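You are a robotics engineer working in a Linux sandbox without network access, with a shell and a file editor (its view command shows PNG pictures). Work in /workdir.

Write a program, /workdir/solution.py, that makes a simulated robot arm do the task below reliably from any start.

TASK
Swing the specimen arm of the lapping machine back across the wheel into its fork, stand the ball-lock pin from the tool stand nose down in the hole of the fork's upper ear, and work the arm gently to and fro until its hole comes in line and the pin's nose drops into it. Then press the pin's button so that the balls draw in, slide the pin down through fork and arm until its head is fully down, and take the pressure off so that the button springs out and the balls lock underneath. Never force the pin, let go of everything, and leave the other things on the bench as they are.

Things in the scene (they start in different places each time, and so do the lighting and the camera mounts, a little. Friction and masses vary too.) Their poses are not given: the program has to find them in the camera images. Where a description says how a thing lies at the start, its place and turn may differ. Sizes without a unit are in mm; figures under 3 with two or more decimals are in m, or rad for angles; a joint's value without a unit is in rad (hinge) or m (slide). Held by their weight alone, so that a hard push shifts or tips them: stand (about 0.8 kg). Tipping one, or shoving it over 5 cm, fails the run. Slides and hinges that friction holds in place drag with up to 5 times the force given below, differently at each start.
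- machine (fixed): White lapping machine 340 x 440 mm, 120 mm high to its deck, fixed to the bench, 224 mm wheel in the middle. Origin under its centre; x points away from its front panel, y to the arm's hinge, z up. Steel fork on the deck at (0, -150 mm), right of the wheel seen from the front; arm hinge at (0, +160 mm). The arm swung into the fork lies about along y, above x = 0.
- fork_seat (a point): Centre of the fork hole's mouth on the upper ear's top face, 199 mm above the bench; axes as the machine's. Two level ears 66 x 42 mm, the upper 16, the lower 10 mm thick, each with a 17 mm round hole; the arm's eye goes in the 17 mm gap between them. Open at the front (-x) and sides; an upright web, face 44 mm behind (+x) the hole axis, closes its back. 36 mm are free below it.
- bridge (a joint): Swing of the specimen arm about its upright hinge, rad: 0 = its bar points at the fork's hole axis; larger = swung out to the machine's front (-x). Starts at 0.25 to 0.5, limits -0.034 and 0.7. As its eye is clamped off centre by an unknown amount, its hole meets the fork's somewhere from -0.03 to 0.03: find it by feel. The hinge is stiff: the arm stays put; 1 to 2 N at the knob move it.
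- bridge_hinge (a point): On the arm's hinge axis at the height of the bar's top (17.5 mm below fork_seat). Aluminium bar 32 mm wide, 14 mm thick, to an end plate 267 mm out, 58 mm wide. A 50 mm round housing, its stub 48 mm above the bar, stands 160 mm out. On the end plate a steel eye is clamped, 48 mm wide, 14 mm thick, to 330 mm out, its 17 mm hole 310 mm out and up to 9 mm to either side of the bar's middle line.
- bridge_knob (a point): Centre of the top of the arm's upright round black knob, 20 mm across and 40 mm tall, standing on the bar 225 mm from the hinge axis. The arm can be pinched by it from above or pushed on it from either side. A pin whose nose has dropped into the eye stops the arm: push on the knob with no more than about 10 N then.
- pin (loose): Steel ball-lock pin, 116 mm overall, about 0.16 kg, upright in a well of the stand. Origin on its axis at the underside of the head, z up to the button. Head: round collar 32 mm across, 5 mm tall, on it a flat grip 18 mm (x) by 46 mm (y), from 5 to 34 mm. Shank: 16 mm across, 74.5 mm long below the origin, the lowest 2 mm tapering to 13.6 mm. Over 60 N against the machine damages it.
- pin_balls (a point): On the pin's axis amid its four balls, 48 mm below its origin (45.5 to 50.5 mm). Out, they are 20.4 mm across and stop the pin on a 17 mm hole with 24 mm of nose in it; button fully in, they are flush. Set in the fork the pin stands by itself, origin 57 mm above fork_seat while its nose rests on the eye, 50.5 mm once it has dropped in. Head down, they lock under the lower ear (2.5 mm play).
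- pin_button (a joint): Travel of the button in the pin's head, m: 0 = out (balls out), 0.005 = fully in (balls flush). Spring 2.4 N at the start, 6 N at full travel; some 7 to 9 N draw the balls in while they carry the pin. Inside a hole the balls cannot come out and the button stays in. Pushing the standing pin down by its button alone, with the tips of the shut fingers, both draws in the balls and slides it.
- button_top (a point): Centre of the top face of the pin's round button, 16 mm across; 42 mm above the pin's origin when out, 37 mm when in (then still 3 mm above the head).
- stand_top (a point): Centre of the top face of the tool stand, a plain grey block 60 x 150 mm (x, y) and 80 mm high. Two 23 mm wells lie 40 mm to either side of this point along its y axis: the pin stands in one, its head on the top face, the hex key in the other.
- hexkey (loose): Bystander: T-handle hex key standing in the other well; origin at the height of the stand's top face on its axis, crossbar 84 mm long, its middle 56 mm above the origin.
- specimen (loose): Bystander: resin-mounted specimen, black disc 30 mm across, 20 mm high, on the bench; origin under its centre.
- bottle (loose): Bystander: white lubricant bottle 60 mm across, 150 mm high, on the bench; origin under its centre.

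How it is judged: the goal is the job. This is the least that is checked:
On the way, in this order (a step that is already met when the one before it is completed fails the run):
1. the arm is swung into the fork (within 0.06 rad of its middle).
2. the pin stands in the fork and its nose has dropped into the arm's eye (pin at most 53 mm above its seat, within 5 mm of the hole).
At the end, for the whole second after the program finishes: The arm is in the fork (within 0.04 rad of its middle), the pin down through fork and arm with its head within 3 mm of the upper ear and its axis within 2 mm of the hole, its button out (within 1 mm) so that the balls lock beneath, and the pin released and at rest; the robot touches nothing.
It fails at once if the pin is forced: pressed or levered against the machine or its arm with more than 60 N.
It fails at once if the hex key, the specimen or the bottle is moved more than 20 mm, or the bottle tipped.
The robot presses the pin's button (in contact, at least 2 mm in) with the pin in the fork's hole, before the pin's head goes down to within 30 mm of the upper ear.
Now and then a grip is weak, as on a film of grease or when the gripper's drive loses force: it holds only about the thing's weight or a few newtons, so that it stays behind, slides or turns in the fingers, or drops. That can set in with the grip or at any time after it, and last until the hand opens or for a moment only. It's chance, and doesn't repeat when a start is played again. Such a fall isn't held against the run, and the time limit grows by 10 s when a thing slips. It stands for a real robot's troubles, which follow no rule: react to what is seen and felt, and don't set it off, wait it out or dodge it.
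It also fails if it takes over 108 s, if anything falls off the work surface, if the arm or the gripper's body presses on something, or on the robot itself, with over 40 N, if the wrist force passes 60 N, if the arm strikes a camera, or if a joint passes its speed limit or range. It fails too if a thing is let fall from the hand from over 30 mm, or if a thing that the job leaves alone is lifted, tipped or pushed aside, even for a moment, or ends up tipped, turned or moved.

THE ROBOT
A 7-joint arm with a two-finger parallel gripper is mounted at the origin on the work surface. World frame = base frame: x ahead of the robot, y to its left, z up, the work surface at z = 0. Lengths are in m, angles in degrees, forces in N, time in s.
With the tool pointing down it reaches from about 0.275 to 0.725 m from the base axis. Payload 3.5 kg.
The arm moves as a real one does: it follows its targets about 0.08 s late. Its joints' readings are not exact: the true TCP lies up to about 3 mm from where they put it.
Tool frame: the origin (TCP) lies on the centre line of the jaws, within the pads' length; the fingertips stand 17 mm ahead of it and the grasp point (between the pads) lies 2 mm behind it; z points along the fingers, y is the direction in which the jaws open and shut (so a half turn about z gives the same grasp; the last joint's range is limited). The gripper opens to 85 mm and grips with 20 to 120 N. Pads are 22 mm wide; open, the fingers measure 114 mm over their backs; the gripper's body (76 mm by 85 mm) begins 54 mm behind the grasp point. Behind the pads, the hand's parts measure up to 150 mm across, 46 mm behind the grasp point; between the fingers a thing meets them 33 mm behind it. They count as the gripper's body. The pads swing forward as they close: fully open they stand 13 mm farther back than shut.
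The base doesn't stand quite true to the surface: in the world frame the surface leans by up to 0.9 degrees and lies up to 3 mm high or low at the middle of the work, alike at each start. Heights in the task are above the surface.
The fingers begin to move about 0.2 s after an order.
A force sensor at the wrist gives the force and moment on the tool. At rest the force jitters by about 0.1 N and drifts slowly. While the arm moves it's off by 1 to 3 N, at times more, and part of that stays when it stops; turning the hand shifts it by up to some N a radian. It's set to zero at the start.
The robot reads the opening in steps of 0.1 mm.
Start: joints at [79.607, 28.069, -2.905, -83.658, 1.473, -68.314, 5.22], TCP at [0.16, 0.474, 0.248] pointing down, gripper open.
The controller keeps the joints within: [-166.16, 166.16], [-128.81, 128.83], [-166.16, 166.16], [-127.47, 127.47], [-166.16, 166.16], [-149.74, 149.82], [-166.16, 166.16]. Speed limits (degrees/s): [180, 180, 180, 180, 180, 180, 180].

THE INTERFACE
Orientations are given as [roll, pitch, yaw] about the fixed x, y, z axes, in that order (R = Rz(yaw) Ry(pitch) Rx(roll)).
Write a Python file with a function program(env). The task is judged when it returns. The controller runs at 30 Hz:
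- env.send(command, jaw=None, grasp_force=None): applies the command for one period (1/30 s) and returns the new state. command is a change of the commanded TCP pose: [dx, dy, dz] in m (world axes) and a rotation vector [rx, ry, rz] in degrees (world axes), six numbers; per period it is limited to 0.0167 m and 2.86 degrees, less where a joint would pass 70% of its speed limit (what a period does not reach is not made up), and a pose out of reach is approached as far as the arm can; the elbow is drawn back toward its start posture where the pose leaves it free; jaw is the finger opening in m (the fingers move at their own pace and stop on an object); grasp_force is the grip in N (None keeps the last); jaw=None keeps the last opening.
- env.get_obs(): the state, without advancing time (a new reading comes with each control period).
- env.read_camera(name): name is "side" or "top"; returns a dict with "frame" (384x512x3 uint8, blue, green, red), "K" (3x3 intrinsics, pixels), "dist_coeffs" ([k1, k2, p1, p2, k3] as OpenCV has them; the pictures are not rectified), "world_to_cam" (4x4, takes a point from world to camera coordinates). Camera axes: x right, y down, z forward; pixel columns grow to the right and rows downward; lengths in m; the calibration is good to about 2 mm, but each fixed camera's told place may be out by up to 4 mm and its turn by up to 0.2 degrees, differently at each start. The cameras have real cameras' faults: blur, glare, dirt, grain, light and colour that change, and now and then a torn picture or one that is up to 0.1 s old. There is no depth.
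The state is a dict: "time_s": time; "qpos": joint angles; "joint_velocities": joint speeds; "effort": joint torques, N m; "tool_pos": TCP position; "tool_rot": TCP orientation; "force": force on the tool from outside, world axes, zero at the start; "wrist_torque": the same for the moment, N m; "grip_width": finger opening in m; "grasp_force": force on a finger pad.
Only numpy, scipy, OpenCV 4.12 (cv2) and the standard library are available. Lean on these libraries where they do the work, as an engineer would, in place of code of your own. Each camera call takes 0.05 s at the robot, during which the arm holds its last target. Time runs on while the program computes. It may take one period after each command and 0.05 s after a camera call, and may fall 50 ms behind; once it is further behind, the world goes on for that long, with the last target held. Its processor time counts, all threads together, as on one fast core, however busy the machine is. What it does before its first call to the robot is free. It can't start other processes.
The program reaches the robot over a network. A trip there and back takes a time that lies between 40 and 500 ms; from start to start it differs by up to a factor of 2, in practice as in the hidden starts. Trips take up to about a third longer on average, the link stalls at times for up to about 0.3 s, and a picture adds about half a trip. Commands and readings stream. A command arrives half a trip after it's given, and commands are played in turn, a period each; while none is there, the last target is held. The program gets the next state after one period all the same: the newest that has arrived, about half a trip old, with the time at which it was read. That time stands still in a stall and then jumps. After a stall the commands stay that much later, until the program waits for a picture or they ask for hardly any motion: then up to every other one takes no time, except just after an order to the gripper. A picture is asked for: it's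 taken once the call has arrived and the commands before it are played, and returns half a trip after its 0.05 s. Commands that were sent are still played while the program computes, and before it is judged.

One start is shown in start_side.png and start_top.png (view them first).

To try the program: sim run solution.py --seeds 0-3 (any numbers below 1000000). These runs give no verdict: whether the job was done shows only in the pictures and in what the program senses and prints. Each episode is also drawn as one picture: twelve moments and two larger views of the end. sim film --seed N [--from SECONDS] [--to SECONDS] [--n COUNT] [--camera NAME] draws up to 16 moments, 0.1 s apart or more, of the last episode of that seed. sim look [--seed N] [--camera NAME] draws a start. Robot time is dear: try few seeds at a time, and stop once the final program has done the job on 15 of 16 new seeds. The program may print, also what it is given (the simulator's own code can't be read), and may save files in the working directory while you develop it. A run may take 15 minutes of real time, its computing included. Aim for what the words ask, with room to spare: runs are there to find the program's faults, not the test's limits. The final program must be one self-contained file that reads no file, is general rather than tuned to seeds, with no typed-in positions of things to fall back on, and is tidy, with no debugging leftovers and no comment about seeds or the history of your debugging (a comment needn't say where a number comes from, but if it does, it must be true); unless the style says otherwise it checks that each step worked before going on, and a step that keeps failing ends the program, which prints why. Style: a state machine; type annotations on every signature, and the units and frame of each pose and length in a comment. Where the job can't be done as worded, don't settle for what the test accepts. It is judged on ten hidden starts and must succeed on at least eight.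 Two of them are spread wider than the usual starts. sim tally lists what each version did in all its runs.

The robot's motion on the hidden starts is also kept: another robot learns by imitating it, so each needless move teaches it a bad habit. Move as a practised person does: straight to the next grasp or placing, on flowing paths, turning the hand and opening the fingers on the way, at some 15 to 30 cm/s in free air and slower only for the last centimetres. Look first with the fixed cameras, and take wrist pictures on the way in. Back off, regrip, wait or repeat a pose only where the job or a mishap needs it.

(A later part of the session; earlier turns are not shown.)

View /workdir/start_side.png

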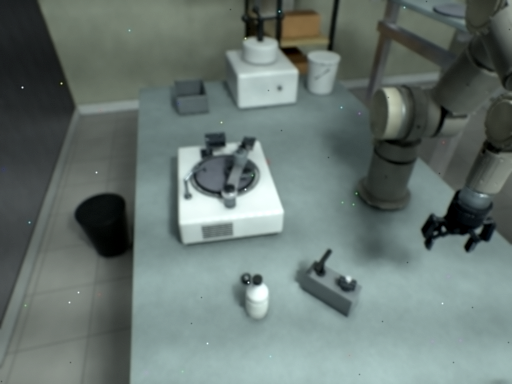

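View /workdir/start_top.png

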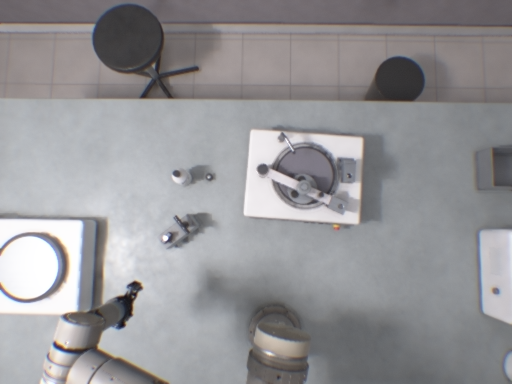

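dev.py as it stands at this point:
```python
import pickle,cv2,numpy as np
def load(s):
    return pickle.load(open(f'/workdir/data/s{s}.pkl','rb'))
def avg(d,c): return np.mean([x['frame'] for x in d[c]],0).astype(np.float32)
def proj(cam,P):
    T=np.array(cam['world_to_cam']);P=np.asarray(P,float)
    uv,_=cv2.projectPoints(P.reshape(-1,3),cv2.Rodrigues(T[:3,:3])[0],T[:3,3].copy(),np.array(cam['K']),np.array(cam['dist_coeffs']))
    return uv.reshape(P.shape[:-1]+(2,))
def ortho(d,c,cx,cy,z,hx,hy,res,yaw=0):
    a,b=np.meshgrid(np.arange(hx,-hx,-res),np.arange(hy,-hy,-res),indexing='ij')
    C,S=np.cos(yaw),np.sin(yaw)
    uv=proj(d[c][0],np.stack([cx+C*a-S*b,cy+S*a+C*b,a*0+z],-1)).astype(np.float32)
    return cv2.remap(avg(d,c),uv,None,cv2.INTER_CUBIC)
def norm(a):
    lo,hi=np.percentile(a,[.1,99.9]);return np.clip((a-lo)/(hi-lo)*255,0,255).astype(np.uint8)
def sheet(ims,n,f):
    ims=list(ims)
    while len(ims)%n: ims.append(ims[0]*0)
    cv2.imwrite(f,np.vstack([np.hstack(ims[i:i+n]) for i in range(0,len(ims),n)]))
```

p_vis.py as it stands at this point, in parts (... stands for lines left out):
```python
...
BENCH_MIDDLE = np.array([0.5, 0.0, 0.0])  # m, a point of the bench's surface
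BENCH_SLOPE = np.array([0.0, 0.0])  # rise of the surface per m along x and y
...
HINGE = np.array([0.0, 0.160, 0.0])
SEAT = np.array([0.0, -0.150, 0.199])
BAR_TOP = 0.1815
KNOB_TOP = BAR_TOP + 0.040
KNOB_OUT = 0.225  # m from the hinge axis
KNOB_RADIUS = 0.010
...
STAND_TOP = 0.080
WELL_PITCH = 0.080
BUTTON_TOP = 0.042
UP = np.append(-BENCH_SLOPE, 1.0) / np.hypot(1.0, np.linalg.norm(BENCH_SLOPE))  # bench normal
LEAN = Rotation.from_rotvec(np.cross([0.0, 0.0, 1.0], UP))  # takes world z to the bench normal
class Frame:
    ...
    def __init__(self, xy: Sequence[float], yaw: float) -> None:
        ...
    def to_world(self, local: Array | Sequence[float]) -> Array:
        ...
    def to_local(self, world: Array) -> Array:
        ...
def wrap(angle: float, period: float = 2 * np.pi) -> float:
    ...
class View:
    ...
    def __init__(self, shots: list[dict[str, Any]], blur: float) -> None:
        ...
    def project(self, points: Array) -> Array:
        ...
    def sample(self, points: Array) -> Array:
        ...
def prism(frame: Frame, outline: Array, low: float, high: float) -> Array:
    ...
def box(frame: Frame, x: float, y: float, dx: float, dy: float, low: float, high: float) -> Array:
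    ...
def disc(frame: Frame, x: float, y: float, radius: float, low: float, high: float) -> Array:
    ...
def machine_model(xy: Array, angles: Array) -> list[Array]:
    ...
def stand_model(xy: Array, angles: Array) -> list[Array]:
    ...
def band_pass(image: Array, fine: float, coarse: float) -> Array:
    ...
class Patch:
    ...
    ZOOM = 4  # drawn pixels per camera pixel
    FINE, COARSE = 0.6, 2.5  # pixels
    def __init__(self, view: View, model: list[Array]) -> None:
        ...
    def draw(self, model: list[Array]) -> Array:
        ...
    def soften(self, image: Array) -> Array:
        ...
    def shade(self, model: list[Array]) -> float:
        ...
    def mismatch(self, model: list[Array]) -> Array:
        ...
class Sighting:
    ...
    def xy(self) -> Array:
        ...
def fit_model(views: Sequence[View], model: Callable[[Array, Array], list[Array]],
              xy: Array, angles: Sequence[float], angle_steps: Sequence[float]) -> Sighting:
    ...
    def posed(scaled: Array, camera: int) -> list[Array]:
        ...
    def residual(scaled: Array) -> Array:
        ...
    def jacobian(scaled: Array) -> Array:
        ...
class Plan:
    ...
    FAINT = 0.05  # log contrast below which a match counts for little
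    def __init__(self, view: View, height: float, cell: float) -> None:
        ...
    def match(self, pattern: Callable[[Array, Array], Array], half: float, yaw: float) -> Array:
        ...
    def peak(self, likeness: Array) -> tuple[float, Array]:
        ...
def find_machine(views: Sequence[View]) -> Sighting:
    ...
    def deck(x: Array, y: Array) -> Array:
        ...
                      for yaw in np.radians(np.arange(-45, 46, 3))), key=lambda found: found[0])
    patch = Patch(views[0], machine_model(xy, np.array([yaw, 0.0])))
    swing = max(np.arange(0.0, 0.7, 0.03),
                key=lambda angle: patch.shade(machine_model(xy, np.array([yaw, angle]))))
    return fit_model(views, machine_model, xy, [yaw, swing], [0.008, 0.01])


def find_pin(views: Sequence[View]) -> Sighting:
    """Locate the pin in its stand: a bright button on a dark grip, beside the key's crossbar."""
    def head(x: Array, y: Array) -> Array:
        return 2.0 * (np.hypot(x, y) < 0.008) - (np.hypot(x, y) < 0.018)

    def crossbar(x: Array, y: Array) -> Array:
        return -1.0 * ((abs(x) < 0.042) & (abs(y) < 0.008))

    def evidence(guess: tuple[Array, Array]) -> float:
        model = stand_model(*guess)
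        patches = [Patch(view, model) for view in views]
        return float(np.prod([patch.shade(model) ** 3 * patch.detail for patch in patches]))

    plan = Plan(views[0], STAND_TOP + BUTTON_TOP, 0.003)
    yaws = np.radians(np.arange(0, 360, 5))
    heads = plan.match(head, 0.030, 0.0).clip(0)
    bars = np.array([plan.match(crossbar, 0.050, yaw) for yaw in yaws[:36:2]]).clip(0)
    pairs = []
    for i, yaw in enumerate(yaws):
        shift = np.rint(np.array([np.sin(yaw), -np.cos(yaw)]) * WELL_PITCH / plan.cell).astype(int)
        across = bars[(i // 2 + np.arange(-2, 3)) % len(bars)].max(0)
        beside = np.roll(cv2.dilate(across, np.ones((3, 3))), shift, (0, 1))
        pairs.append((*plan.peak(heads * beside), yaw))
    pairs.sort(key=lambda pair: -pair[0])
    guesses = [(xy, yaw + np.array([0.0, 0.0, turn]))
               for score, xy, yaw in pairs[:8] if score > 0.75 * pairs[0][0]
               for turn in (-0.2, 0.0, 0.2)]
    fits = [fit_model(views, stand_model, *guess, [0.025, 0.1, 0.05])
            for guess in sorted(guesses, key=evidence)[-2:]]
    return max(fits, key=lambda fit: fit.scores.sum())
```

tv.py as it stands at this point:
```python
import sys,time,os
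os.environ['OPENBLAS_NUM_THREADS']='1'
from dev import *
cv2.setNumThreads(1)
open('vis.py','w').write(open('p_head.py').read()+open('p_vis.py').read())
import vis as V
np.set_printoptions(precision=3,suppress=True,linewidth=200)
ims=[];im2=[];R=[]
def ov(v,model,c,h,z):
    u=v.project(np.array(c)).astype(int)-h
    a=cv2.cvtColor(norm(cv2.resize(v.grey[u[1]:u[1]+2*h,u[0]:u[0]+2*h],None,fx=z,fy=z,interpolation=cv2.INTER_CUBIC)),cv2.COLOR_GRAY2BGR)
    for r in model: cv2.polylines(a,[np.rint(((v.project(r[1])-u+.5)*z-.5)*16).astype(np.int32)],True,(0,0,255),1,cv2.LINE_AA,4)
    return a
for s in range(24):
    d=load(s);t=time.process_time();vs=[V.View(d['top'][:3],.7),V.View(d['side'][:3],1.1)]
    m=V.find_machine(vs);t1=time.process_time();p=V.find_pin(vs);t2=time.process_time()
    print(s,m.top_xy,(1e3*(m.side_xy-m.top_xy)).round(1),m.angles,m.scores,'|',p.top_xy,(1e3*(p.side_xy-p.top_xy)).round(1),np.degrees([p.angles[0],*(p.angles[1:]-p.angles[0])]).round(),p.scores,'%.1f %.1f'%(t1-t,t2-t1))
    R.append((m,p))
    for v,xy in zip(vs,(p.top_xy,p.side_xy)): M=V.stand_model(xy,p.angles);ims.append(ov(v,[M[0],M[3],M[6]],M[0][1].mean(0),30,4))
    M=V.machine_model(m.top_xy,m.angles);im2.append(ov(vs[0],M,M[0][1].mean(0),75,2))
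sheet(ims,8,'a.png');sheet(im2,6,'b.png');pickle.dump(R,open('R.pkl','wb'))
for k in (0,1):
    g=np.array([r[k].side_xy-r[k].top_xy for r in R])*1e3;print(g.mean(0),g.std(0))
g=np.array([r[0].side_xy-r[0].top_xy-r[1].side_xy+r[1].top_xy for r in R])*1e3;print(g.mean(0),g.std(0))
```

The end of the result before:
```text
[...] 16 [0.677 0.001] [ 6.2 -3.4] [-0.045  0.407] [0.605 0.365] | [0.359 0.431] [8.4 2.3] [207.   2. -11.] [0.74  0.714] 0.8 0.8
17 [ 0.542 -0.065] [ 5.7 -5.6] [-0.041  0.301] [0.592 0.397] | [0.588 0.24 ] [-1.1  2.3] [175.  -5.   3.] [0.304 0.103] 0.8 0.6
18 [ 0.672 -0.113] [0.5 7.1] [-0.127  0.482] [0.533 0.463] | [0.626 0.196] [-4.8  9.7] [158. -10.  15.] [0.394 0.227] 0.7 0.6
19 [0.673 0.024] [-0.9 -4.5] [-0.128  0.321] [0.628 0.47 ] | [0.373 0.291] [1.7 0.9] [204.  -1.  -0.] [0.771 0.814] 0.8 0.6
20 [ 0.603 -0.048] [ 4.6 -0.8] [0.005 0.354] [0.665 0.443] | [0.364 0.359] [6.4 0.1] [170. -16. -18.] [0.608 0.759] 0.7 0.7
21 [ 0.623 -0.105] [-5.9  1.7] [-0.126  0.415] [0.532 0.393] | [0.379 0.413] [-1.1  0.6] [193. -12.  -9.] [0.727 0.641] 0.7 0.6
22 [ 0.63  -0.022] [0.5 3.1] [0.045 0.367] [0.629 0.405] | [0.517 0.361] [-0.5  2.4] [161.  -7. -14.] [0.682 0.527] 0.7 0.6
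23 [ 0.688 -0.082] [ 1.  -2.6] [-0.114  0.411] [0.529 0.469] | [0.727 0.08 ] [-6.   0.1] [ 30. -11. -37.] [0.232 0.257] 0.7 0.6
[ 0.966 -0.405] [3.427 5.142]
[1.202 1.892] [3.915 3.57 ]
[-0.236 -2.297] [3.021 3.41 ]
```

```bash
cd /workdir; cat > t2.py <<'E'
from dev import *
import vis as V
R=pickle.load(open('R.pkl','rb'));ims=[]
for s in range(24):
    d=load(s);v=V.View(d['top'][:3],.7);P=V.Plan(v,.122,.003)
    def pattern(x,y):
        along = y + .04
        head = ((abs(x) < 0.009) & (abs(along) < 0.023)) | (np.hypot(x, along) < 0.016)
        crossbar = (abs(x) < 0.042) & (abs(y - .04) < 0.008)
        return 2.0 * (np.hypot(x, along) < 0.008) - head - crossbar
    L=sorted([(*P.peak(P.match(pattern,.075,np.radians(y))),y) for y in range(0,360,10)],key=lambda a:-a[0])
    print(s,R[s][1].top_xy.round(2),round(np.degrees(R[s][1].angles[0])),[(round(a,2),b.round(2).tolist(),c) for a,b,c in L[:4]])
    if s in (17,18,23):
        h=P.match(lambda x,y:2.0 * (np.hypot(x, y) < 0.008) - (np.hypot(x, y) < 0.018),.03,0)
        b=np.max([P.match(lambda x,y:-1.0 * ((abs(x) < 0.042) & (abs(y) < 0.008)),.05,y) for y in np.radians(np.arange(0,180,10))],0)
        ims+=[cv2.resize(np.clip(x[:,200:]*255,0,255),None,fx=2,fy=2) for x in (P.image+.5,h,b)]
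sheet(ims,3,'a.png')
E
python3 t2.py
```

View /workdir/a.png

```text
0 [0.47 0.2 ] 343 [(0.52, [0.48, 0.24], 340), (0.42, [0.96, 0.43], 40), (0.41, [0.48, 0.24], 350), (0.4, [0.96, 0.56], 150)]
1 [0.52 0.36] 171 [(0.45, [0.52, 0.32], 170), (0.42, [0.97, 0.55], 150), (0.4, [0.53, 0.32], 180), (0.39, [0.93, 0.47], 330)]
2 [0.36 0.44] 204 [(0.46, [0.38, 0.41], 210), (0.45, [0.39, 0.41], 220), (0.39, [0.39, 0.41], 230), (0.39, [0.38, 0.4], 200)]
3 [0.38 0.31] 18 [(0.51, [0.36, 0.35], 20), (0.45, [0.36, 0.35], 30), (0.41, [0.97, 0.55], 150), (0.37, [0.93, 0.48], 330)]
4 [0.51 0.46] 191 [(0.41, [0.96, 0.42], 40), (0.38, [0.96, 0.42], 30), (0.38, [0.71, 0.27], 170), (0.38, [0.96, 0.55], 150)]
5 [0.51 0.23] 182 [(0.58, [0.51, 0.19], 180), (0.52, [0.51, 0.19], 190), (0.47, [0.5, 0.19], 170), (0.46, [0.49, 0.2], 160)]
6 [0.42 0.35] 188 [(0.44, [0.44, 0.31], 210), (0.44, [0.42, 0.31], 180), (0.43, [0.44, 0.31], 200), (0.43, [0.43, 0.31], 190)]
7 [0.42 0.25] 332 [(0.5, [0.44, 0.28], 340), (0.45, [0.44, 0.28], 330), (0.41, [0.43, 0.29], 350), (0.4, [0.42, 0.29], 0)]
8 [0.4  0.27] 167 [(0.56, [0.4, 0.24], 170), (0.5, [0.39, 0.24], 160), (0.48, [0.38, 0.24], 150), (0.47, [0.4, 0.24], 180)]
9 [0.46 0.33] 0 [(0.41, [0.97, 0.55], 150), (0.4, [0.45, 0.37], 10), (0.39, [0.46, 0.38], 0), (0.39, [0.66, 0.08], 270)]
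10 [0.41 0.25] 30 [(0.52, [0.39, 0.29], 30), (0.48, [0.39, 0.28], 40), (0.42, [0.97, 0.56], 150), (0.4, [0.94, 0.48], 340)]
11 [0.44 0.3 ] 160 [(0.43, [0.43, 0.26], 160), (0.39, [0.42, 0.27], 140), (0.37, [0.81, -0.11], 90), (0.37, [0.42, 0.27], 150)]
12 [0.53 0.39] 201 [(0.46, [0.54, 0.36], 210), (0.43, [0.55, 0.36], 220), (0.4, [0.54, 0.36], 200), (0.4, [0.96, 0.42], 40)]
13 [0.47 0.41] 200 [(0.39, [0.48, 0.37], 190), (0.38, [0.48, 0.37], 180), (0.37, [0.49, 0.37], 200), (0.35, [0.64, 0.27], 340)]
14 [0.56 0.44] 203 [(0.43, [0.96, 0.56], 150), (0.38, [0.96, 0.42], 40), (0.37, [0.96, 0.56], 140), (0.36, [0.93, 0.49], 340)]
15 [0.42 0.41] 180 [(0.46, [0.43, 0.37], 200), (0.42, [0.42, 0.37], 180), (0.42, [0.42, 0.37], 190), (0.4, [0.96, 0.56], 150)]
16 [0.36 0.43] 207 [(0.46, [0.39, 0.4], 220), (0.46, [0.38, 0.39], 210), (0.44, [0.39, 0.4], 230), (0.44, [0.96, 0.41], 40)]
17 [0.59 0.24] 175 [(0.44, [0.42, 0.46], 180), (0.43, [0.96, 0.56], 150), (0.42, [0.59, -0.0], 70), (0.41, [0.58, 0.2], 170)]
18 [0.63 0.2 ] 158 [(0.48, [0.45, 0.43], 180), (0.46, [0.45, 0.43], 170), (0.43, [0.44, 0.43], 160), (0.43, [0.96, 0.55], 150)]
19 [0.37 0.29] 204 [(0.48, [0.39, 0.25], 200), (0.47, [0.39, 0.26], 210), (0.44, [0.38, 0.25], 190), (0.44, [0.37, 0.25], 180)]
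20 [0.36 0.36] 170 [(0.42, [0.96, 0.42], 40), (0.4, [0.96, 0.42], 30), (0.37, [0.93, 0.49], 220), (0.37, [0.97, 0.56], 150)]
21 [0.38 0.41] 193 [(0.52, [0.39, 0.37], 200), (0.49, [0.39, 0.37], 190), (0.46, [0.4, 0.38], 210), (0.45, [0.37, 0.37], 170)]
22 [0.52 0.36] 161 [(0.45, [0.5, 0.33], 150), (0.43, [0.5, 0.32], 160), (0.42, [0.49, 0.33], 140), (0.4, [0.7, -0.2], 180)]
23 [0.73 0.08] 30 [(0.38, [0.54, 0.34], 190), (0.37, [0.53, 0.43], 10), (0.37, [0.54, 0.34], 180), (0.36, [0.55, 0.35], 200)]
[ WARN:0@7.040] global loadsave.cpp:1063 imwrite_ Unsupported depth image for selected encoder is fallbacked to CV_8U.
```

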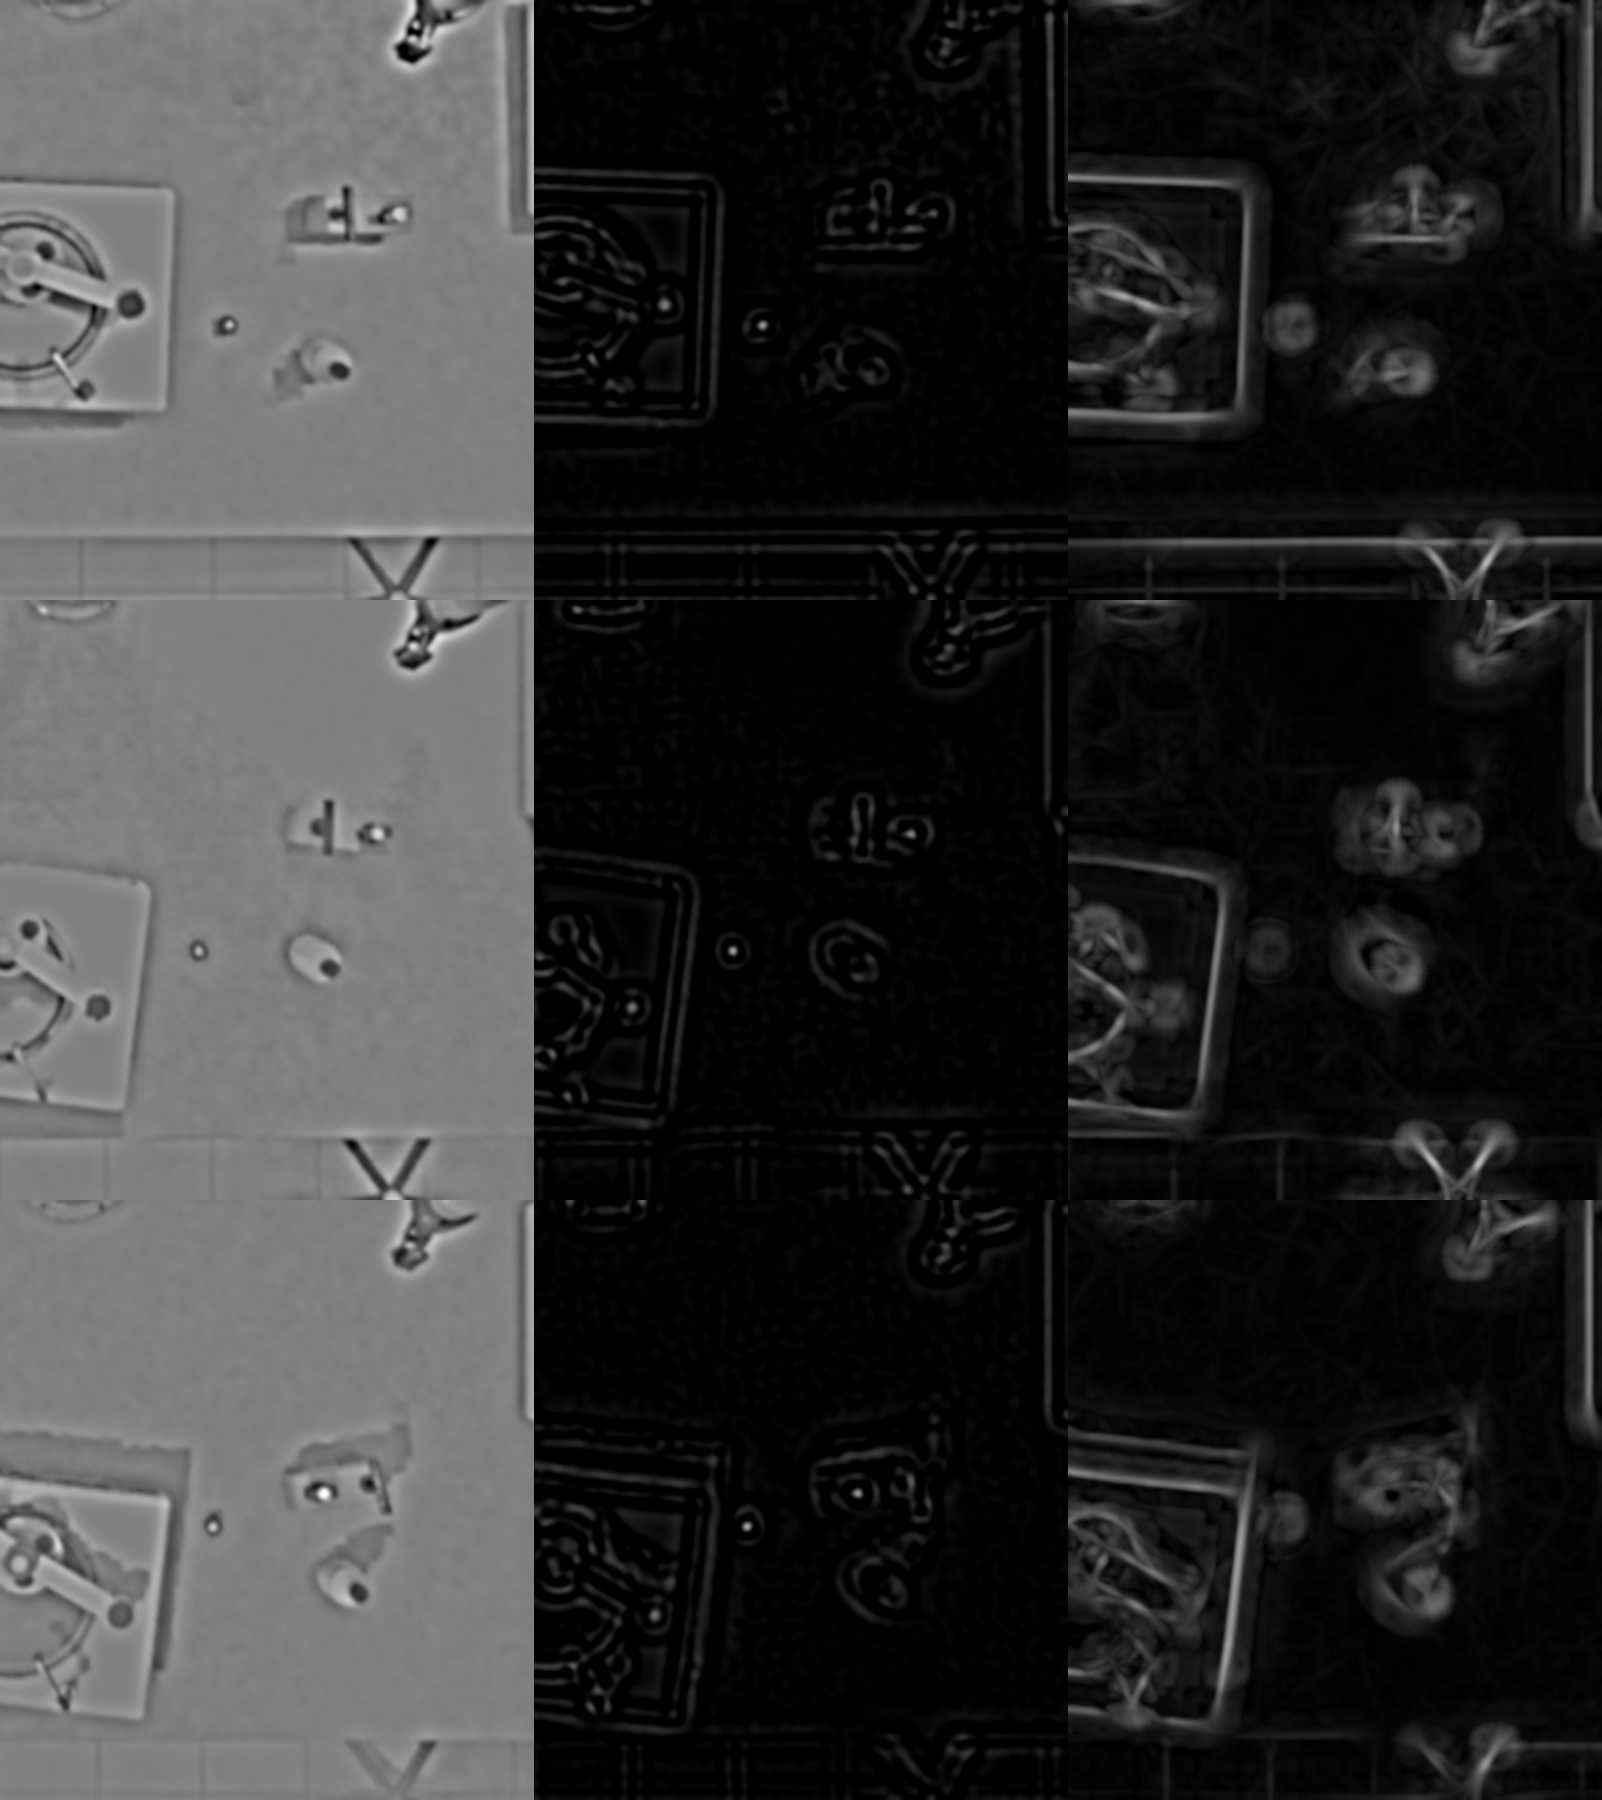

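```bash
cd /workdir; python3 - <<'E'
s=open('p_vis.py').read()
a=s.index("def find_pin")
s=s[:a]+'''def find_pin(views: Sequence[View], machine: Frame) -> Sighting:
    """Locate the pin in its stand: a bright button on a dark grip, beside the key's crossbar."""
    def pair(x: Array, y: Array) -> Array:
        along = y + WELL_PITCH / 2
        head = ((abs(x) < 0.009) & (abs(along) < 0.023)) | (np.hypot(x, along) < 0.016)
        crossbar = (abs(x) < 0.042) & (abs(y - WELL_PITCH / 2) < 0.008)
        return 2.0 * (np.hypot(x, along) < 0.008) - head - crossbar

    def evidence(guess: tuple[Array, Array]) -> float:
        model = stand_model(*guess)
        patches = [Patch(view, model) for view in views]
        return float(np.prod([patch.shade(model) ** 3 * patch.detail for patch in patches]))

    plan = Plan(views[0], STAND_TOP + BUTTON_TOP, 0.003)
    free = (abs(machine.to_local(plan.points)[..., :2]) > [0.20, 0.25]).any(-1)
    free &= np.linalg.norm(plan.points[..., :2], axis=-1) < 0.82
    matches = []
    for yaw in np.radians(np.arange(0, 360, 10)):
        likeness = plan.match(pair, 0.075, yaw) * free
        for _ in range(2):
            score, middle = plan.peak(likeness)
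            matches.append((score, Frame(middle, yaw).to_world([0, -WELL_PITCH / 2, 0])[:2], yaw))
            likeness[np.hypot(*(plan.points[..., i] - middle[i] for i in range(2))) < 0.02] = 0
    matches.sort(key=lambda match: -match[0])
    guesses = sorted(((xy, np.full(3, yaw)) for _, xy, yaw in matches[:24]), key=evidence)
    guesses = [(xy, yaws + np.array([turn, turn, 0.0]))
               for xy, yaws in guesses[-4:] for turn in (-0.2, -0.1, 0.0, 0.1, 0.2)]
    fits = [fit_model(views, stand_model, *guess, [0.025, 0.1, 0.05])
            for guess in sorted(guesses, key=evidence)[-2:]]
    return max(fits, key=lambda fit: fit.scores.sum())


'''
open('p_vis.py','w').write(s)
E
sed -i 's/V.find_pin(vs)/V.find_pin(vs,V.Frame(m.xy,m.angles[0]))/' tv.py; python3 tv.py
cat > tune.py <<'E'
import os,sys
os.environ['OPENBLAS_NUM_THREADS']='1'
from dev import *
cv2.setNumThreads(1)
import vis as V
from vis import *
from multiprocessing import Pool
R=pickle.load(open('R.pkl','rb'));D=[load(s) for s in range(24)];VS=[[V.View(d['top'][:3],.7),V.View(d['side'][:3],1.1)] for d in D]
def mm(q):
  q={k:v/1000 for k,v in q.items()}
  def f(xy,angles):
    body = Frame(xy, angles[0]);arm = Frame(body.to_world(HINGE), angles[0] - angles[1] - np.pi / 2)
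    return [box(body,0,0,q['fx'],q['fy'],0,q['z0']),box(body, 0, 0, q['dx'], q['dy'], q['z0'], q['z1']),disc(body, 0, 0, q['r1'], 0.120, q['zr']),disc(body, 0, 0, q['r2'], q['zr'], q['zr']),disc(body, 0, 0, q['r3'], q['zw'], q['zw']),
        box(body, q['px'], -0.150, q['pdx'], q['pdy'], 0.120, q['pz']),box(body, 0.044+q['w']/2, -0.150, q['w'], 0.042, 0.128, 0.156),box(body, 0.011+q['w']/2, -0.150, 0.066+q['w'], 0.042, 0.156, 0.199),
        disc(arm, 0.160, 0, q['rh'], 0.140, q['zh']),disc(arm, 0, 0, q['rp'], 0.120, 0.168),box(arm, 0.130, 0, 0.260, 0.032, 0.1675, BAR_TOP),box(arm, .33-q['el']/2, 0, q['el'], 0.050, 0.1675, BAR_TOP),
        disc(arm, 0, 0, q['rc'], q['zc0'], q['zc']),disc(arm, 0.160, 0, 0.025, BAR_TOP, q['zs']),disc(arm, KNOB_OUT, 0, KNOB_RADIUS, BAR_TOP, KNOB_TOP)]
  return f
def sm(q):
  q={k:v/1000 for k,v in q.items()}
  def f(xy,angles):
    stand, pin = Frame(xy, angles[0]), Frame(xy, angles[1]);key = Frame(stand.to_world([0, WELL_PITCH, 0]), angles[2]);S=.08
    return [box(stand, 0, WELL_PITCH / 2, 0.060, 0.150, 0, q['S']),disc(key, 0, 0, q['rk'], S, S+q['hk']),disc(pin, 0, 0, 0.016, S, S + 0.005),box(pin, 0, 0, q['gx'], q['gy'], S + 0.005, S + q['gz']),disc(pin, 0, 0, q['rb'], S + 0.034, S + q['bz']),disc(key, 0, 0, q['rs'], S + 0.005, S + 0.050),box(key, 0, 0, 0.084, q['cw'], S + q['c0'], S + q['c1'])]
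  return f
Q=[dict(fx=330,fy=430,dx=340,dy=440,z0=12,z1=118,r1=129,r2=116,r3=106,zr=134,zw=138,px=55,pdx=42,pdy=56,pz=128,w=12,rh=56,zh=152,rp=21,el=70,rc=18,zc0=190,zc=200,zs=215,b0=7,b1=11),
dict(S=80,rk=15,hk=5,gx=18,gy=46,gz=34,rb=8,bz=42,rs=6,cw=13,c0=52,c1=60,b0=7,b1=11)]
def sc(a):
    k,s,q=a;r=R[s][k];t=0
    for i,(v,xy) in enumerate(zip(VS[s],(r.top_xy,r.side_xy))):
        v.blur=q['b%d'%i]/10;t+=Patch(v,(mm,sm)[k](Q[k])(xy,r.angles)).shade((mm,sm)[k](q)(xy,r.angles))
    return t
def rf(a):
    k,s,q=a;r=R[s][k]
    for i in (0,1):VS[s][i].blur=q['b%d'%i]/10
    return fit_model(VS[s],(mm,sm)[k](q),r.xy,r.angles,([.008,.01],[.025,.1,.05])[k])
R=[list(r) for r in R]
for k in (0,1):
  q=dict(Q[k])
  for st in (3,2,1,1):
    with Pool(4) as P:
        F=lambda q:np.mean(P.map(sc,[(k,s,q) for s in range(24)]));b=F(q)
        for n in q:
            for sg in (st,-st):
                while True:
                    q2={**q,n:q[n]+sg};c=F(q2)
                    if c>b+2e-4:b,q=c,q2
                    else:break
        for s,r in enumerate(P.map(rf,[(k,s,q) for s in range(24)])):R[s][k]=r
    g=np.array([r[k].side_xy-r[k].top_xy for r in R])*1e3;print(b,q,g.mean(0),g.std(0),flush=True)
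E
time python3 tune.py
```

```text
0 [ 0.606 -0.113] [ 5.7 -4.9] [0.131 0.319] [0.693 0.41 ] | [0.467 0.203] [ 7.  -3.1] [343.  13.  -3.] [0.733 0.668] 0.9 0.8
1 [ 0.653 -0.094] [-3.2  3.1] [-0.147  0.448] [0.646 0.424] | [0.525 0.356] [-2.8  1.4] [171. -22.   1.] [0.561 0.693] 0.8 0.9
2 [ 0.663 -0.066] [0.3 3.1] [-0.125  0.4  ] [0.7   0.417] | [0.364 0.442] [4.3 6.3] [204.   6.   6.] [0.627 0.879] 0.8 1.0
3 [ 0.495 -0.075] [-0.6  3.7] [0.025 0.282] [0.594 0.394] | [0.378 0.314] [2.1 7.3] [18. -1.  6.] [0.713 0.806] 0.8 0.9
4 [0.557 0.018] [ 1.8 -2.5] [-0.132  0.4  ] [0.607 0.458] | [0.507 0.464] [-0.5  0.5] [191.  12.  15.] [0.805 0.704] 0.9 0.9
5 [ 0.59 -0.14] [ 2.  -6.5] [-0.066  0.258] [0.632 0.333] | [0.508 0.234] [1.1 0.4] [182.  15.   1.] [0.638 0.618] 0.8 0.8
6 [ 0.578 -0.088] [1.2 2.9] [-0.04   0.491] [0.629 0.478] | [0.422 0.345] [2.6 5. ] [188.  10. -11.] [0.736 0.776] 0.8 0.9
7 [ 0.567 -0.184] [0.5 6.3] [-0.082  0.328] [0.658 0.397] | [0.42  0.247] [1.3 3.9] [333.  -5.   8.] [0.677 0.632] 0.8 0.9
8 [ 0.686 -0.01 ] [-0.5 -3.2] [0.09  0.465] [0.649 0.462] | [0.402 0.275] [0.1 0.5] [167. -13.   3.] [0.679 0.752] 0.8 0.9
9 [0.526 0.012] [ 1.7 10.7] [0.078 0.426] [0.523 0.356] | [0.457 0.336] [-0.4  4.5] [ 0. 10.  9.] [0.541 0.562] 1.0 1.0
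10 [ 0.64 -0.16] [0.4 6.2] [-0.107  0.369] [0.672 0.461] | [0.412 0.254] [0.7 6.7] [30.  9.  8.] [0.735 0.755] 0.9 0.8
11 [ 0.658 -0.105] [ 7.  -3.5] [-0.14   0.282] [0.464 0.482] | [0.444 0.302] [ 7.7 -2.8] [160. -13.  -1.] [0.612 0.725] 0.9 0.9
12 [ 0.501 -0.146] [  1.4 -12.4] [-0.096  0.339] [0.534 0.453] | [0.527 0.394] [ 2.7 -1. ] [14. -6.  1.] [0.709 0.619] 0.9 0.9
13 [ 0.63  -0.171] [-7.5 -3.7] [-0.071  0.268] [0.63  0.426] | [0.474 0.407] [-5.8 -5.6] [200.  -7. -12.] [0.616 0.91 ] 0.9 0.9
14 [0.67  0.008] [ 3.  -2.4] [0.11  0.417] [0.491 0.37 ] | [0.56  0.439] [ 5.5 -3.1] [ 19.   6. -13.] [0.613 0.384] 0.9 1.0
15 [ 0.539 -0.101] [-1.9 -1.7] [-0.137  0.394] [0.582 0.481] | [0.415 0.41 ] [1.3 1.9] [180.  11.  -9.] [0.684 0.791] 0.9 0.9
16 [0.677 0.001] [ 6.2 -3.4] [-0.045  0.407] [0.605 0.365] | [0.359 0.431] [8.7 2.7] [207.   2. -10.] [0.737 0.729] 0.8 1.0
17 [ 0.542 -0.065] [ 5.7 -5.6] [-0.041  0.301] [0.592 0.397] | [0.419 0.499] [ 8.  -3.4] [179.  26.   5.] [0.531 0.625] 0.9 1.0
18 [ 0.672 -0.113] [0.5 7.1] [-0.127  0.482] [0.533 0.463] | [0.45  0.467] [1.8 5.4] [173.  12.   6.] [0.816 0.795] 0.9 1.0
19 [0.673 0.024] [-0.9 -4.5] [-0.128  0.321] [0.628 0.47 ] | [0.373 0.292] [1.8 0.6] [204.  -1.  -0.] [0.77  0.815] 1.0 0.9
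20 [ 0.603 -0.048] [ 4.6 -0.8] [0.005 0.354] [0.665 0.443] | [0.364 0.358] [6.4 1. ] [171. -16. -18.] [0.603 0.763] 0.8 0.9
21 [ 0.623 -0.105] [-5.9  1.7] [-0.126  0.415] [0.532 0.393] | [0.379 0.413] [-1.1  0.6] [193. -11.  -9.] [0.725 0.632] 0.9 0.9
22 [ 0.63  -0.022] [0.5 3.1] [0.045 0.367] [0.629 0.405] | [0.517 0.361] [-0.5  2.5] [161.  -7. -14.] [0.685 0.528] 0.7 0.8
23 [ 0.688 -0.082] [ 1.  -2.6] [-0.114  0.411] [0.529 0.469] | [0.539 0.385] [1.7 1.6] [ 9. -4.  7.] [0.751 0.767] 0.9 1.0
[ 0.966 -0.405] [3.427 5.142]
[2.241 1.397] [3.504 3.388]
[-1.274 -1.802] [1.709 3.6  ]
1.182448998093605 {'fx': 330, 'fy': 424, 'dx': 334, 'dy': 437, 'z0': 27, 'z1': 118, 'r1': 129, 'r2': 110, 'r3': 106, 'zr': 131, 'zw': 135, 'px': 55, 'pdx': 48, 'pdy': 62, 'pz': 131, 'w': 12, 'rh': 56, 'zh': 155, 'rp': 21, 'el': 67, 'rc': 18, 'zc0': 190, 'zc': 194, 'zs': 218, 'b0': 7, 'b1': 14} [ 0.77539041 -0.31407415] [3.48300167 4.45538014]
1.2149366810917854 {'fx': 342, 'fy': 424, 'dx': 334, 'dy': 437, 'z0': 27, 'z1': 118, 'r1': 129, 'r2': 110, 'r3': 106, 'zr': 131, 'zw': 133, 'px': 53, 'pdx': 50, 'pdy': 62, 'pz': 131, 'w': 10, 'rh': 56, 'zh': 155, 'rp': 23, 'el': 67, 'rc': 18, 'zc0': 188, 'zc': 194, 'zs': 220, 'b0': 7, 'b1': 12} [ 0.58858064 -0.72373735] [3.38895969 4.38911065]
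1.2212651123603184 {'fx': 342, 'fy': 424, 'dx': 334, 'dy': 437, 'z0': 26, 'z1': 118, 'r1': 128, 'r2': 110, 'r3': 106, 'zr': 131, 'zw': 133, 'px': 53, 'pdx': 50, 'pdy': 62, 'pz': 131, 'w': 10, 'rh': 56, 'zh': 155, 'rp': 23, 'el': 67, 'rc': 19, 'zc0': 188, 'zc': 193, 'zs': 220, 'b0': 8, 'b1': 13} [ 0.44253975 -1.24594657] [3.42183612 4.48790918]
1.2243690490722656 {'fx': 342, 'fy': 424, 'dx': 334, 'dy': 437, 'z0': 25, 'z1': 118, 'r1': 128, 'r2': 110, 'r3': 106, 'zr': 131, 'zw': 133, 'px': 53, 'pdx': 50, 'pdy': 62, 'pz': 131, 'w': 10, 'rh': 57, 'zh': 155, 'rp': 23, 'el': 67, 'rc': 19, 'zc0': 188, 'zc': 192, 'zs': 220, 'b0': 8, 'b1': 13} [ 0.41834344 -1.61071831] [3.44281397 4.4536775 ]
1.383723442753156 {'S': 80, 'rk': 15, 'hk': 5, 'gx': 15, 'gy': 46, 'gz': 34, 'rb': 8, 'bz': 42, 'rs': 6, 'cw': 13, 'c0': 55, 'c1': 60, 'b0': 7, 'b1': 11} [2.40603164 1.83538737] [3.60566386 3.35538803]
1.3932549332578976 {'S': 80, 'rk': 15, 'hk': 5, 'gx': 15, 'gy': 44, 'gz': 34, 'rb': 8, 'bz': 42, 'rs': 6, 'cw': 13, 'c0': 55, 'c1': 60, 'b0': 7, 'b1': 11} [2.46244654 1.96199827] [3.58038759 3.32818923]
1.397075777252515 {'S': 80, 'rk': 15, 'hk': 5, 'gx': 15, 'gy': 44, 'gz': 33, 'rb': 8, 'bz': 41, 'rs': 6, 'cw': 12, 'c0': 54, 'c1': 60, 'b0': 8, 'b1': 12} [2.39695321 1.69198869] [3.53390148 3.27675163]
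1.3980831156174343 {'S': 80, 'rk': 15, 'hk': 5, 'gx': 15, 'gy': 44, 'gz': 33, 'rb': 8, 'bz': 41, 'rs': 6, 'cw': 12, 'c0': 54, 'c1': 60, 'b0': 8, 'b1': 12} [2.37346987 1.58335891] [3.52410033 3.20804646]

real	1m19.974s
user	3m41.131s
sys	0m31.309s
```

```bash
cd /workdir; cat > e1.py <<'E'
import numpy as np,pickle,time
from scipy.spatial.transform import Rotation as R
def program(env):
    L=[];S={'o':env.get_obs()};S['p']=S['o']['tool_pos'].copy();S['r']=R.from_euler('xyz',S['o']['tool_rot'],degrees=True)
    def step(p,r,tag=''):
        S['o']=env.send(np.r_[p-S['p'],(r*S['r'].inv()).as_rotvec(degrees=True)],jaw=0.0);S['p']=p.copy();S['r']=r
        L.append((tag,p.copy(),r.as_euler('xyz',degrees=True),S['o']))
    def go(p,yaw,hold=0):
        p=np.array(p);p0,r0=S['p'],S['r'];rv=(R.from_euler('xyz',[180,0,yaw],degrees=True)*r0.inv()).as_rotvec()
        n=int(max(np.linalg.norm(p-p0)/.25,np.linalg.norm(rv)/.9,.5)*30)
        for i in range(1,n+1):
            u=i/n;u=u*u*(3-2*u);step(p0+(p-p0)*u,R.from_rotvec(rv*u)*r0,'go')
        for i in range(hold):step(S['p'],S['r'],'hold')
    for xy in ([.15,.5],[.3,0.02],[.3,-.5],[.5,-.48]):
        go([*xy,.22],60)
        go([*xy,.042],60,20);o=S['o'];f0=o['force'].copy()
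        print('err',((o['tool_pos']-S['p'])*1e3).round(2),o['tool_rot'].round(2),f0.round(1),o['qpos'].round(0),o['grip_width'])
        while S['o']['force'][2]-f0[2]<3 and S['p'][2]>0: step(S['p']-[0,0,.005/30],S['r'],'dn')
        for i in range(15):step(S['p'],S['r'],'h')
        print('touch',S['o']['tool_pos'].round(4),(S['o']['force']-f0).round(1))
        go([*xy,.22],60)
    pickle.dump(L,open('/workdir/data/e1_%d.pkl'%time.time(),'wb'))
E
time sim run e1.py --seeds 1,22; python3 - <<'E'
import pickle,glob,numpy as np
np.set_printoptions(precision=2,suppress=True,linewidth=200)
L=pickle.load(open(sorted(glob.glob('/workdir/data/e1_*'))[0],'rb'))
k=[i for i in range(1,len(L)) if L[i][0]=='h' and L[i-1][0]=='dn'][1]
for i in list(range(k-260,k-10,6))+list(range(k-10,k+18)):
    t,p,r,o=L[i];print(t,round((i+1)/30,2),o['time_s'],p*1e3,(o['tool_pos']-p)*1e3,o['force'],o['wrist_torque']*100)
E
```

```text
seed 1: ran (42.27 s)
  peaks (forces smoothed over 0.04 s; joint_speed as a share of its limit): {'wrist_N': 49.26, 'joint_speed': 0.42}
  printed:
    err [1.87 3.63 6.38] [-179.98   -0.86   59.93] [-0.2  0.2  0.2] [ 82.  47.  -3. -91.   3. -42.  17.] 0.0
    touch [0.1519 0.5033 0.0097] [-3.5 -4.3 20.7]
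    err [2.64 3.69 6.61] [179.94  -0.93  59.98] [-0.1  0.1 -0.1] [  24.   35.  -14. -125.   24.  -22.  -70.] 0.0
    touch [0.3019 0.0232 0.017 ] [-4.7  4.9 48.9]
    err [1.98 3.26 6.22] [179.99  -0.82  59.96] [ 0.3 -0.  -0.2] [ -51.   53.   -4.  -76.    5.  -52. -117.] 0.0
    touch [ 0.3019 -0.4968  0.0237] [-1.   7.6 22.9]
    err [1.18 3.12 6.08] [-179.95   -0.78   59.92] [-0.1  0.   0.2] [-44.  62.  12. -51. -11. -68. -94.] 0.0
    touch [ 0.5021 -0.4769  0.0243] [-4.   8.  21.4]
seed 22: stopped at 21.58 s: the force at the wrist passed 60 N (21.58 s)
  peaks (forces smoothed over 0.04 s; joint_speed as a share of its limit): {'wrist_N': 60.96, 'joint_speed': 0.4}
  printed:
    err [2.07 3.76 6.56] [-179.99   -0.89   59.92] [-0.1  0.3 -0. ] [ 82.  47.  -4. -91.   3. -42.  17.] 0.0
    touch [0.1519 0.5033 0.0096] [-7.2 -8.2 38.5]
    err [2.7  3.74 6.6 ] [179.94  -0.93  59.99] [-0.1 -0.   0. ] [  24.   35.  -14. -125.   24.  -22.  -70.] 0.0
seed 1 drawn, picture: /workdir/pics/film_26_1.png
seed 22 drawn, picture: /workdir/pics/film_26_22.png
2 run
go 12.3 12.2333 [243.58 200.56 220.  ] [-26.08  91.67   6.42] [-0.31  2.22  0.77] [-1.99  1.35 -0.  ]
go 12.5 12.3917 [264.4  133.92 220.  ] [-29.19 101.41   6.67] [ 1.22 -0.91  0.5 ] [-3.02 -0.16  1.74]
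go 12.7 12.6333 [281.93  77.84 220.  ] [-21.68  77.31   6.81] [0.03 0.   1.85] [-2.23 -1.51  0.22]
go 12.9 12.8083 [294.35  38.08 220.  ] [-17.73  64.08   7.06] [0.65 0.45 0.48] [-3.   -4.22  1.34]
go 13.1 13.025 [299.88  20.4  220.  ] [-8.21 31.08  6.45] [-0.87  0.12  0.8 ] [-7.63 -0.82  0.76]
go 13.3 13.2083 [300.    20.   194.53] [-0.74  6.99 31.79] [ 0.86 -0.16  1.4 ] [-7.88 -1.6   0.51]
go 13.5 13.4167 [300.    20.   124.65] [ 4.56  3.44 95.14] [ 0.32 -0.58  2.02] [ 0.36 -6.26  0.73]
go 13.7 13.6333 [300.    20.    58.91] [ 4.16  4.49 95.59] [ 0.88 -0.64  0.23] [-2.24  0.43  0.18]
hold 13.9 13.8167 [300.  20.  42.] [ 2.92  4.17 44.34] [ 2.03 -2.54 -2.86] [-2.52  0.32 -0.06]
hold 14.1 14.0333 [300.  20.  42.] [1.22 3.2  4.46] [-0.21 -0.1  -1.49] [-3.31  2.35  0.57]
hold 14.3 14.2167 [300.  20.  42.] [3.22 3.92 6.55] [0.42 0.07 0.45] [-2.28 -1.5   0.32]
hold 14.5 14.425 [300.  20.  42.] [2.64 3.69 6.61] [-0.09  0.08 -0.14] [-3.59 -0.34 -1.  ]
dn 14.7 14.6167 [300.  20.  41.] [2.48 3.6  7.59] [-0.13  0.32 -0.12] [-3.8  -0.02  0.28]
dn 14.9 14.8333 [300.  20.  40.] [2.31 3.35 7.84] [0.09 0.28 0.14] [-3.28  1.14  1.15]
dn 15.1 15.025 [300.  20.  39.] [1.97 3.1  7.55] [ 0.08 -0.44  0.13] [-1.09  1.37 -0.79]
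dn 15.3 15.225 [300.  20.  38.] [1.9  3.21 7.34] [-0.03 -0.13 -0.13] [-2.11 -0.13  0.11]
dn 15.5 15.4167 [300.  20.  37.] [1.88 3.23 7.33] [ 0.3  -0.16  0.37] [-1.73 -0.23  0.55]
dn 15.7 15.6 [300.  20.  36.] [1.87 3.25 7.39] [-0.16 -0.25 -0.1 ] [-3.1  -0.41 -0.26]
dn 15.9 15.825 [300.  20.  35.] [1.89 3.27 7.36] [-0.21  0.27 -0.23] [-2.48  0.14  0.47]
dn 16.1 16.0333 [300.  20.  34.] [1.86 3.28 7.3 ] [-0.74 -0.17  0.23] [-2.49  0.23 -0.07]
dn 16.3 16.2333 [300.  20.  33.] [1.87 3.28 7.3 ] [-0.34  0.08  0.3 ] [-2.37  1.07  2.47]
dn 16.5 16.425 [300.  20.  32.] [1.87 3.28 7.34] [-0.01 -0.29  0.36] [-2.13  0.84 -0.6 ]
dn 16.7 16.6167 [300.  20.  31.] [1.87 3.28 7.38] [0.04 0.19 0.41] [-2.54 -0.42  0.86]
dn 16.9 16.825 [300.  20.  30.] [1.87 3.28 7.34] [-0.3   0.11  0.12] [-2.5   1.04  1.11]
dn 17.1 17.0333 [300.  20.  29.] [1.86 3.28 7.3 ] [-0.02 -0.09  0.46] [-1.39  0.55  0.8 ]
dn 17.3 17.2333 [300.  20.  28.] [1.87 3.28 7.3 ] [-0.04  0.33  0.24] [-3.49  0.42  1.75]
dn 17.5 17.4333 [300.  20.  27.] [1.86 3.28 7.3 ] [-0.01  0.07  0.16] [-2.46  0.48  0.35]
dn 17.7 17.625 [300.  20.  26.] [1.86 3.28 7.34] [-0.12  0.31  0.28] [-2.82  1.04  2.09]
dn 17.9 17.7917 [300.  20.  25.] [1.87 3.28 7.55] [0.12 0.53 0.19] [-2.48  0.35  0.96]
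dn 18.1 18.0333 [300.  20.  24.] [1.86 3.28 7.34] [-0.13  0.52  0.24] [-2.28  0.1   1.04]
dn 18.3 18.2333 [300.  20.  23.] [1.86 3.28 7.34] [-0.08 -0.19  0.6 ] [-1.53 -0.55  0.27]
dn 18.5 18.4 [300.  20.  22.] [1.86 3.28 7.51] [ 0.25 -0.24  0.46] [-2.08 -0.26 -0.6 ]
dn 18.7 18.6167 [300.  20.  21.] [1.86 3.28 7.43] [0.04 0.1  0.25] [-2.02 -0.2   0.36]
dn 18.9 18.8333 [300.  20.  20.] [1.86 3.28 7.34] [ 0.05 -0.02  0.31] [-3.66  0.24  0.43]
dn 19.1 19.0083 [300.  20.  19.] [1.86 3.28 7.47] [ 0.09 -0.43  0.31] [-2.23  0.77 -1.06]
dn 19.3 19.2333 [300.  20.  18.] [1.86 3.28 7.34] [ 0.42 -0.5   0.33] [-3.26 -0.17 -0.59]
dn 19.5 19.4333 [300.  20.  17.] [1.86 3.28 7.34] [ 0.37 -0.2   0.09] [-1.44  0.96 -0.34]
dn 19.7 19.6083 [300.  20.  16.] [1.86 3.27 7.46] [ 0.01 -0.25  0.2 ] [-2.27  0.05  0.37]
dn 19.9 19.825 [300.  20.  15.] [1.86 3.28 7.38] [ 0.17 -0.44  0.16] [-3.89 -1.06 -0.77]
dn 20.1 20.025 [300.  20.  14.] [1.86 3.28 7.38] [-0.12 -0.13 -0.05] [-2.3  -0.13 -0.6 ]
dn 20.3 20.225 [300.  20.  13.] [1.86 3.28 7.38] [-0.07  0.24  0.32] [-3.    1.47 -0.39]
dn 20.5 20.425 [300.  20.  12.] [1.86 3.28 7.38] [ 0.41  0.38 -0.47] [-2.44 -0.09 -1.08]
dn 20.63 20.55 [300.    20.    11.33] [1.86 3.28 7.43] [ 0.23 -0.19  0.25] [-1.96 -0.86 -1.39]
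dn 20.67 20.5917 [300.    20.    11.17] [1.86 3.28 7.38] [ 0.2  -0.5   0.26] [-2.78  1.17 -0.68]
dn 20.7 20.625 [300.  20.  11.] [1.86 3.27 7.38] [ 0.04 -0.74  0.18] [-2.98  0.55 -0.55]
dn 20.73 20.65 [300.    20.    10.83] [1.86 3.27 7.42] [ 0.15 -0.41  0.25] [-2.63 -0.2  -0.96]
dn 20.77 20.6833 [300.    20.    10.67] [1.86 3.28 7.42] [-0.01 -0.54  0.67] [-2.81 -0.14 -0.74]
dn 20.8 20.725 [300.   20.   10.5] [1.87 3.28 7.38] [ 0.01 -0.57  0.63] [-2.18 -0.11 -0.17]
dn 20.83 20.75 [300.    20.    10.33] [1.86 3.28 7.42] [-0.12 -0.39  0.45] [-1.11  0.55  0.03]
dn 20.87 20.775 [300.    20.    10.17] [1.86 3.28 7.47] [-0.1  -0.29  0.56] [-2.08 -1.08 -0.17]
dn 20.9 20.8083 [300.  20.  10.] [1.86 3.28 7.46] [-0.16 -0.56  0.57] [-3.39  0.16  0.18]
dn 20.93 20.8583 [300.    20.     9.83] [1.88 3.26 7.45] [-0.71  0.19  7.97] [11.21 15.85 -0.72]
h 20.97 20.9 [300.    20.     9.83] [1.89 3.25 7.4 ] [-1.27  0.67 13.26] [22.95 24.46 -0.94]
h 21.0 20.9167 [300.    20.     9.83] [1.89 3.25 7.37] [-1.67  1.18 16.77] [28.74 31.23  0.35]
h 21.03 20.95 [300.    20.     9.83] [1.9  3.23 7.34] [-2.12  2.07 22.2 ] [45.23 45.06  0.43]
h 21.07 20.9833 [300.    20.     9.83] [1.9  3.23 7.31] [-2.51  2.66 27.  ] [55.96 55.59 -0.29]
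h 21.1 21.0167 [300.    20.     9.83] [1.91 3.22 7.28] [-3.08  3.2  32.74] [67.66 66.89  0.21]
h 21.13 21.0667 [300.    20.     9.83] [1.91 3.21 7.24] [-4.    4.05 40.73] [88.55 86.5   0.61]
h 21.17 21.0917 [300.    20.     9.83] [1.92 3.21 7.22] [-4.33  4.4  44.65] [96.92 93.37  0.51]
h 21.2 21.125 [300.    20.     9.83] [1.92 3.21 7.21] [-4.72  4.96 48.16] [108.36 101.16   1.27]
h 21.23 21.1667 [300.    20.     9.83] [1.92 3.2  7.2 ] [-4.77  4.93 48.64] [107.49 102.33   1.46]
h 21.27 21.2 [300.    20.     9.83] [1.92 3.2  7.2 ] [-4.74  4.95 48.77] [108.01 103.43   1.51]
h 21.3 21.225 [300.    20.     9.83] [1.92 3.2  7.2 ] [-4.82  4.86 48.77] [107.34 105.35   1.84]
h 21.33 21.2583 [300.    20.     9.83] [1.93 3.2  7.2 ] [-4.75  4.91 48.75] [107.34 105.75   0.7 ]
h 21.37 21.2917 [300.    20.     9.83] [1.92 3.2  7.2 ] [-4.74  4.92 48.93] [108.18 106.23   1.38]
h 21.4 21.325 [300.    20.     9.83] [1.93 3.2  7.2 ] [-4.78  4.92 48.82] [108.57 105.91   0.05]
h 21.43 21.3583 [300.    20.     9.83] [1.92 3.2  7.2 ] [-4.79  4.96 48.8 ] [107.76 105.83   2.04]
go 21.47 21.3917 [300.    20.    10.82] [1.92 3.2  6.22] [-4.82  4.9  48.86] [108.82 104.84   2.  ]
go 21.5 21.425 [300.    20.    13.65] [1.92 3.2  3.38] [-4.76  4.92 48.92] [108.12 104.87   2.06]
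go 21.53 21.45 [300.    20.    18.19] [ 1.93  3.2  -1.15] [-4.81  4.93 48.87] [108.9  104.79   0.85]

real	0m52.222s
user	0m0.017s
sys	0m0.026s
```

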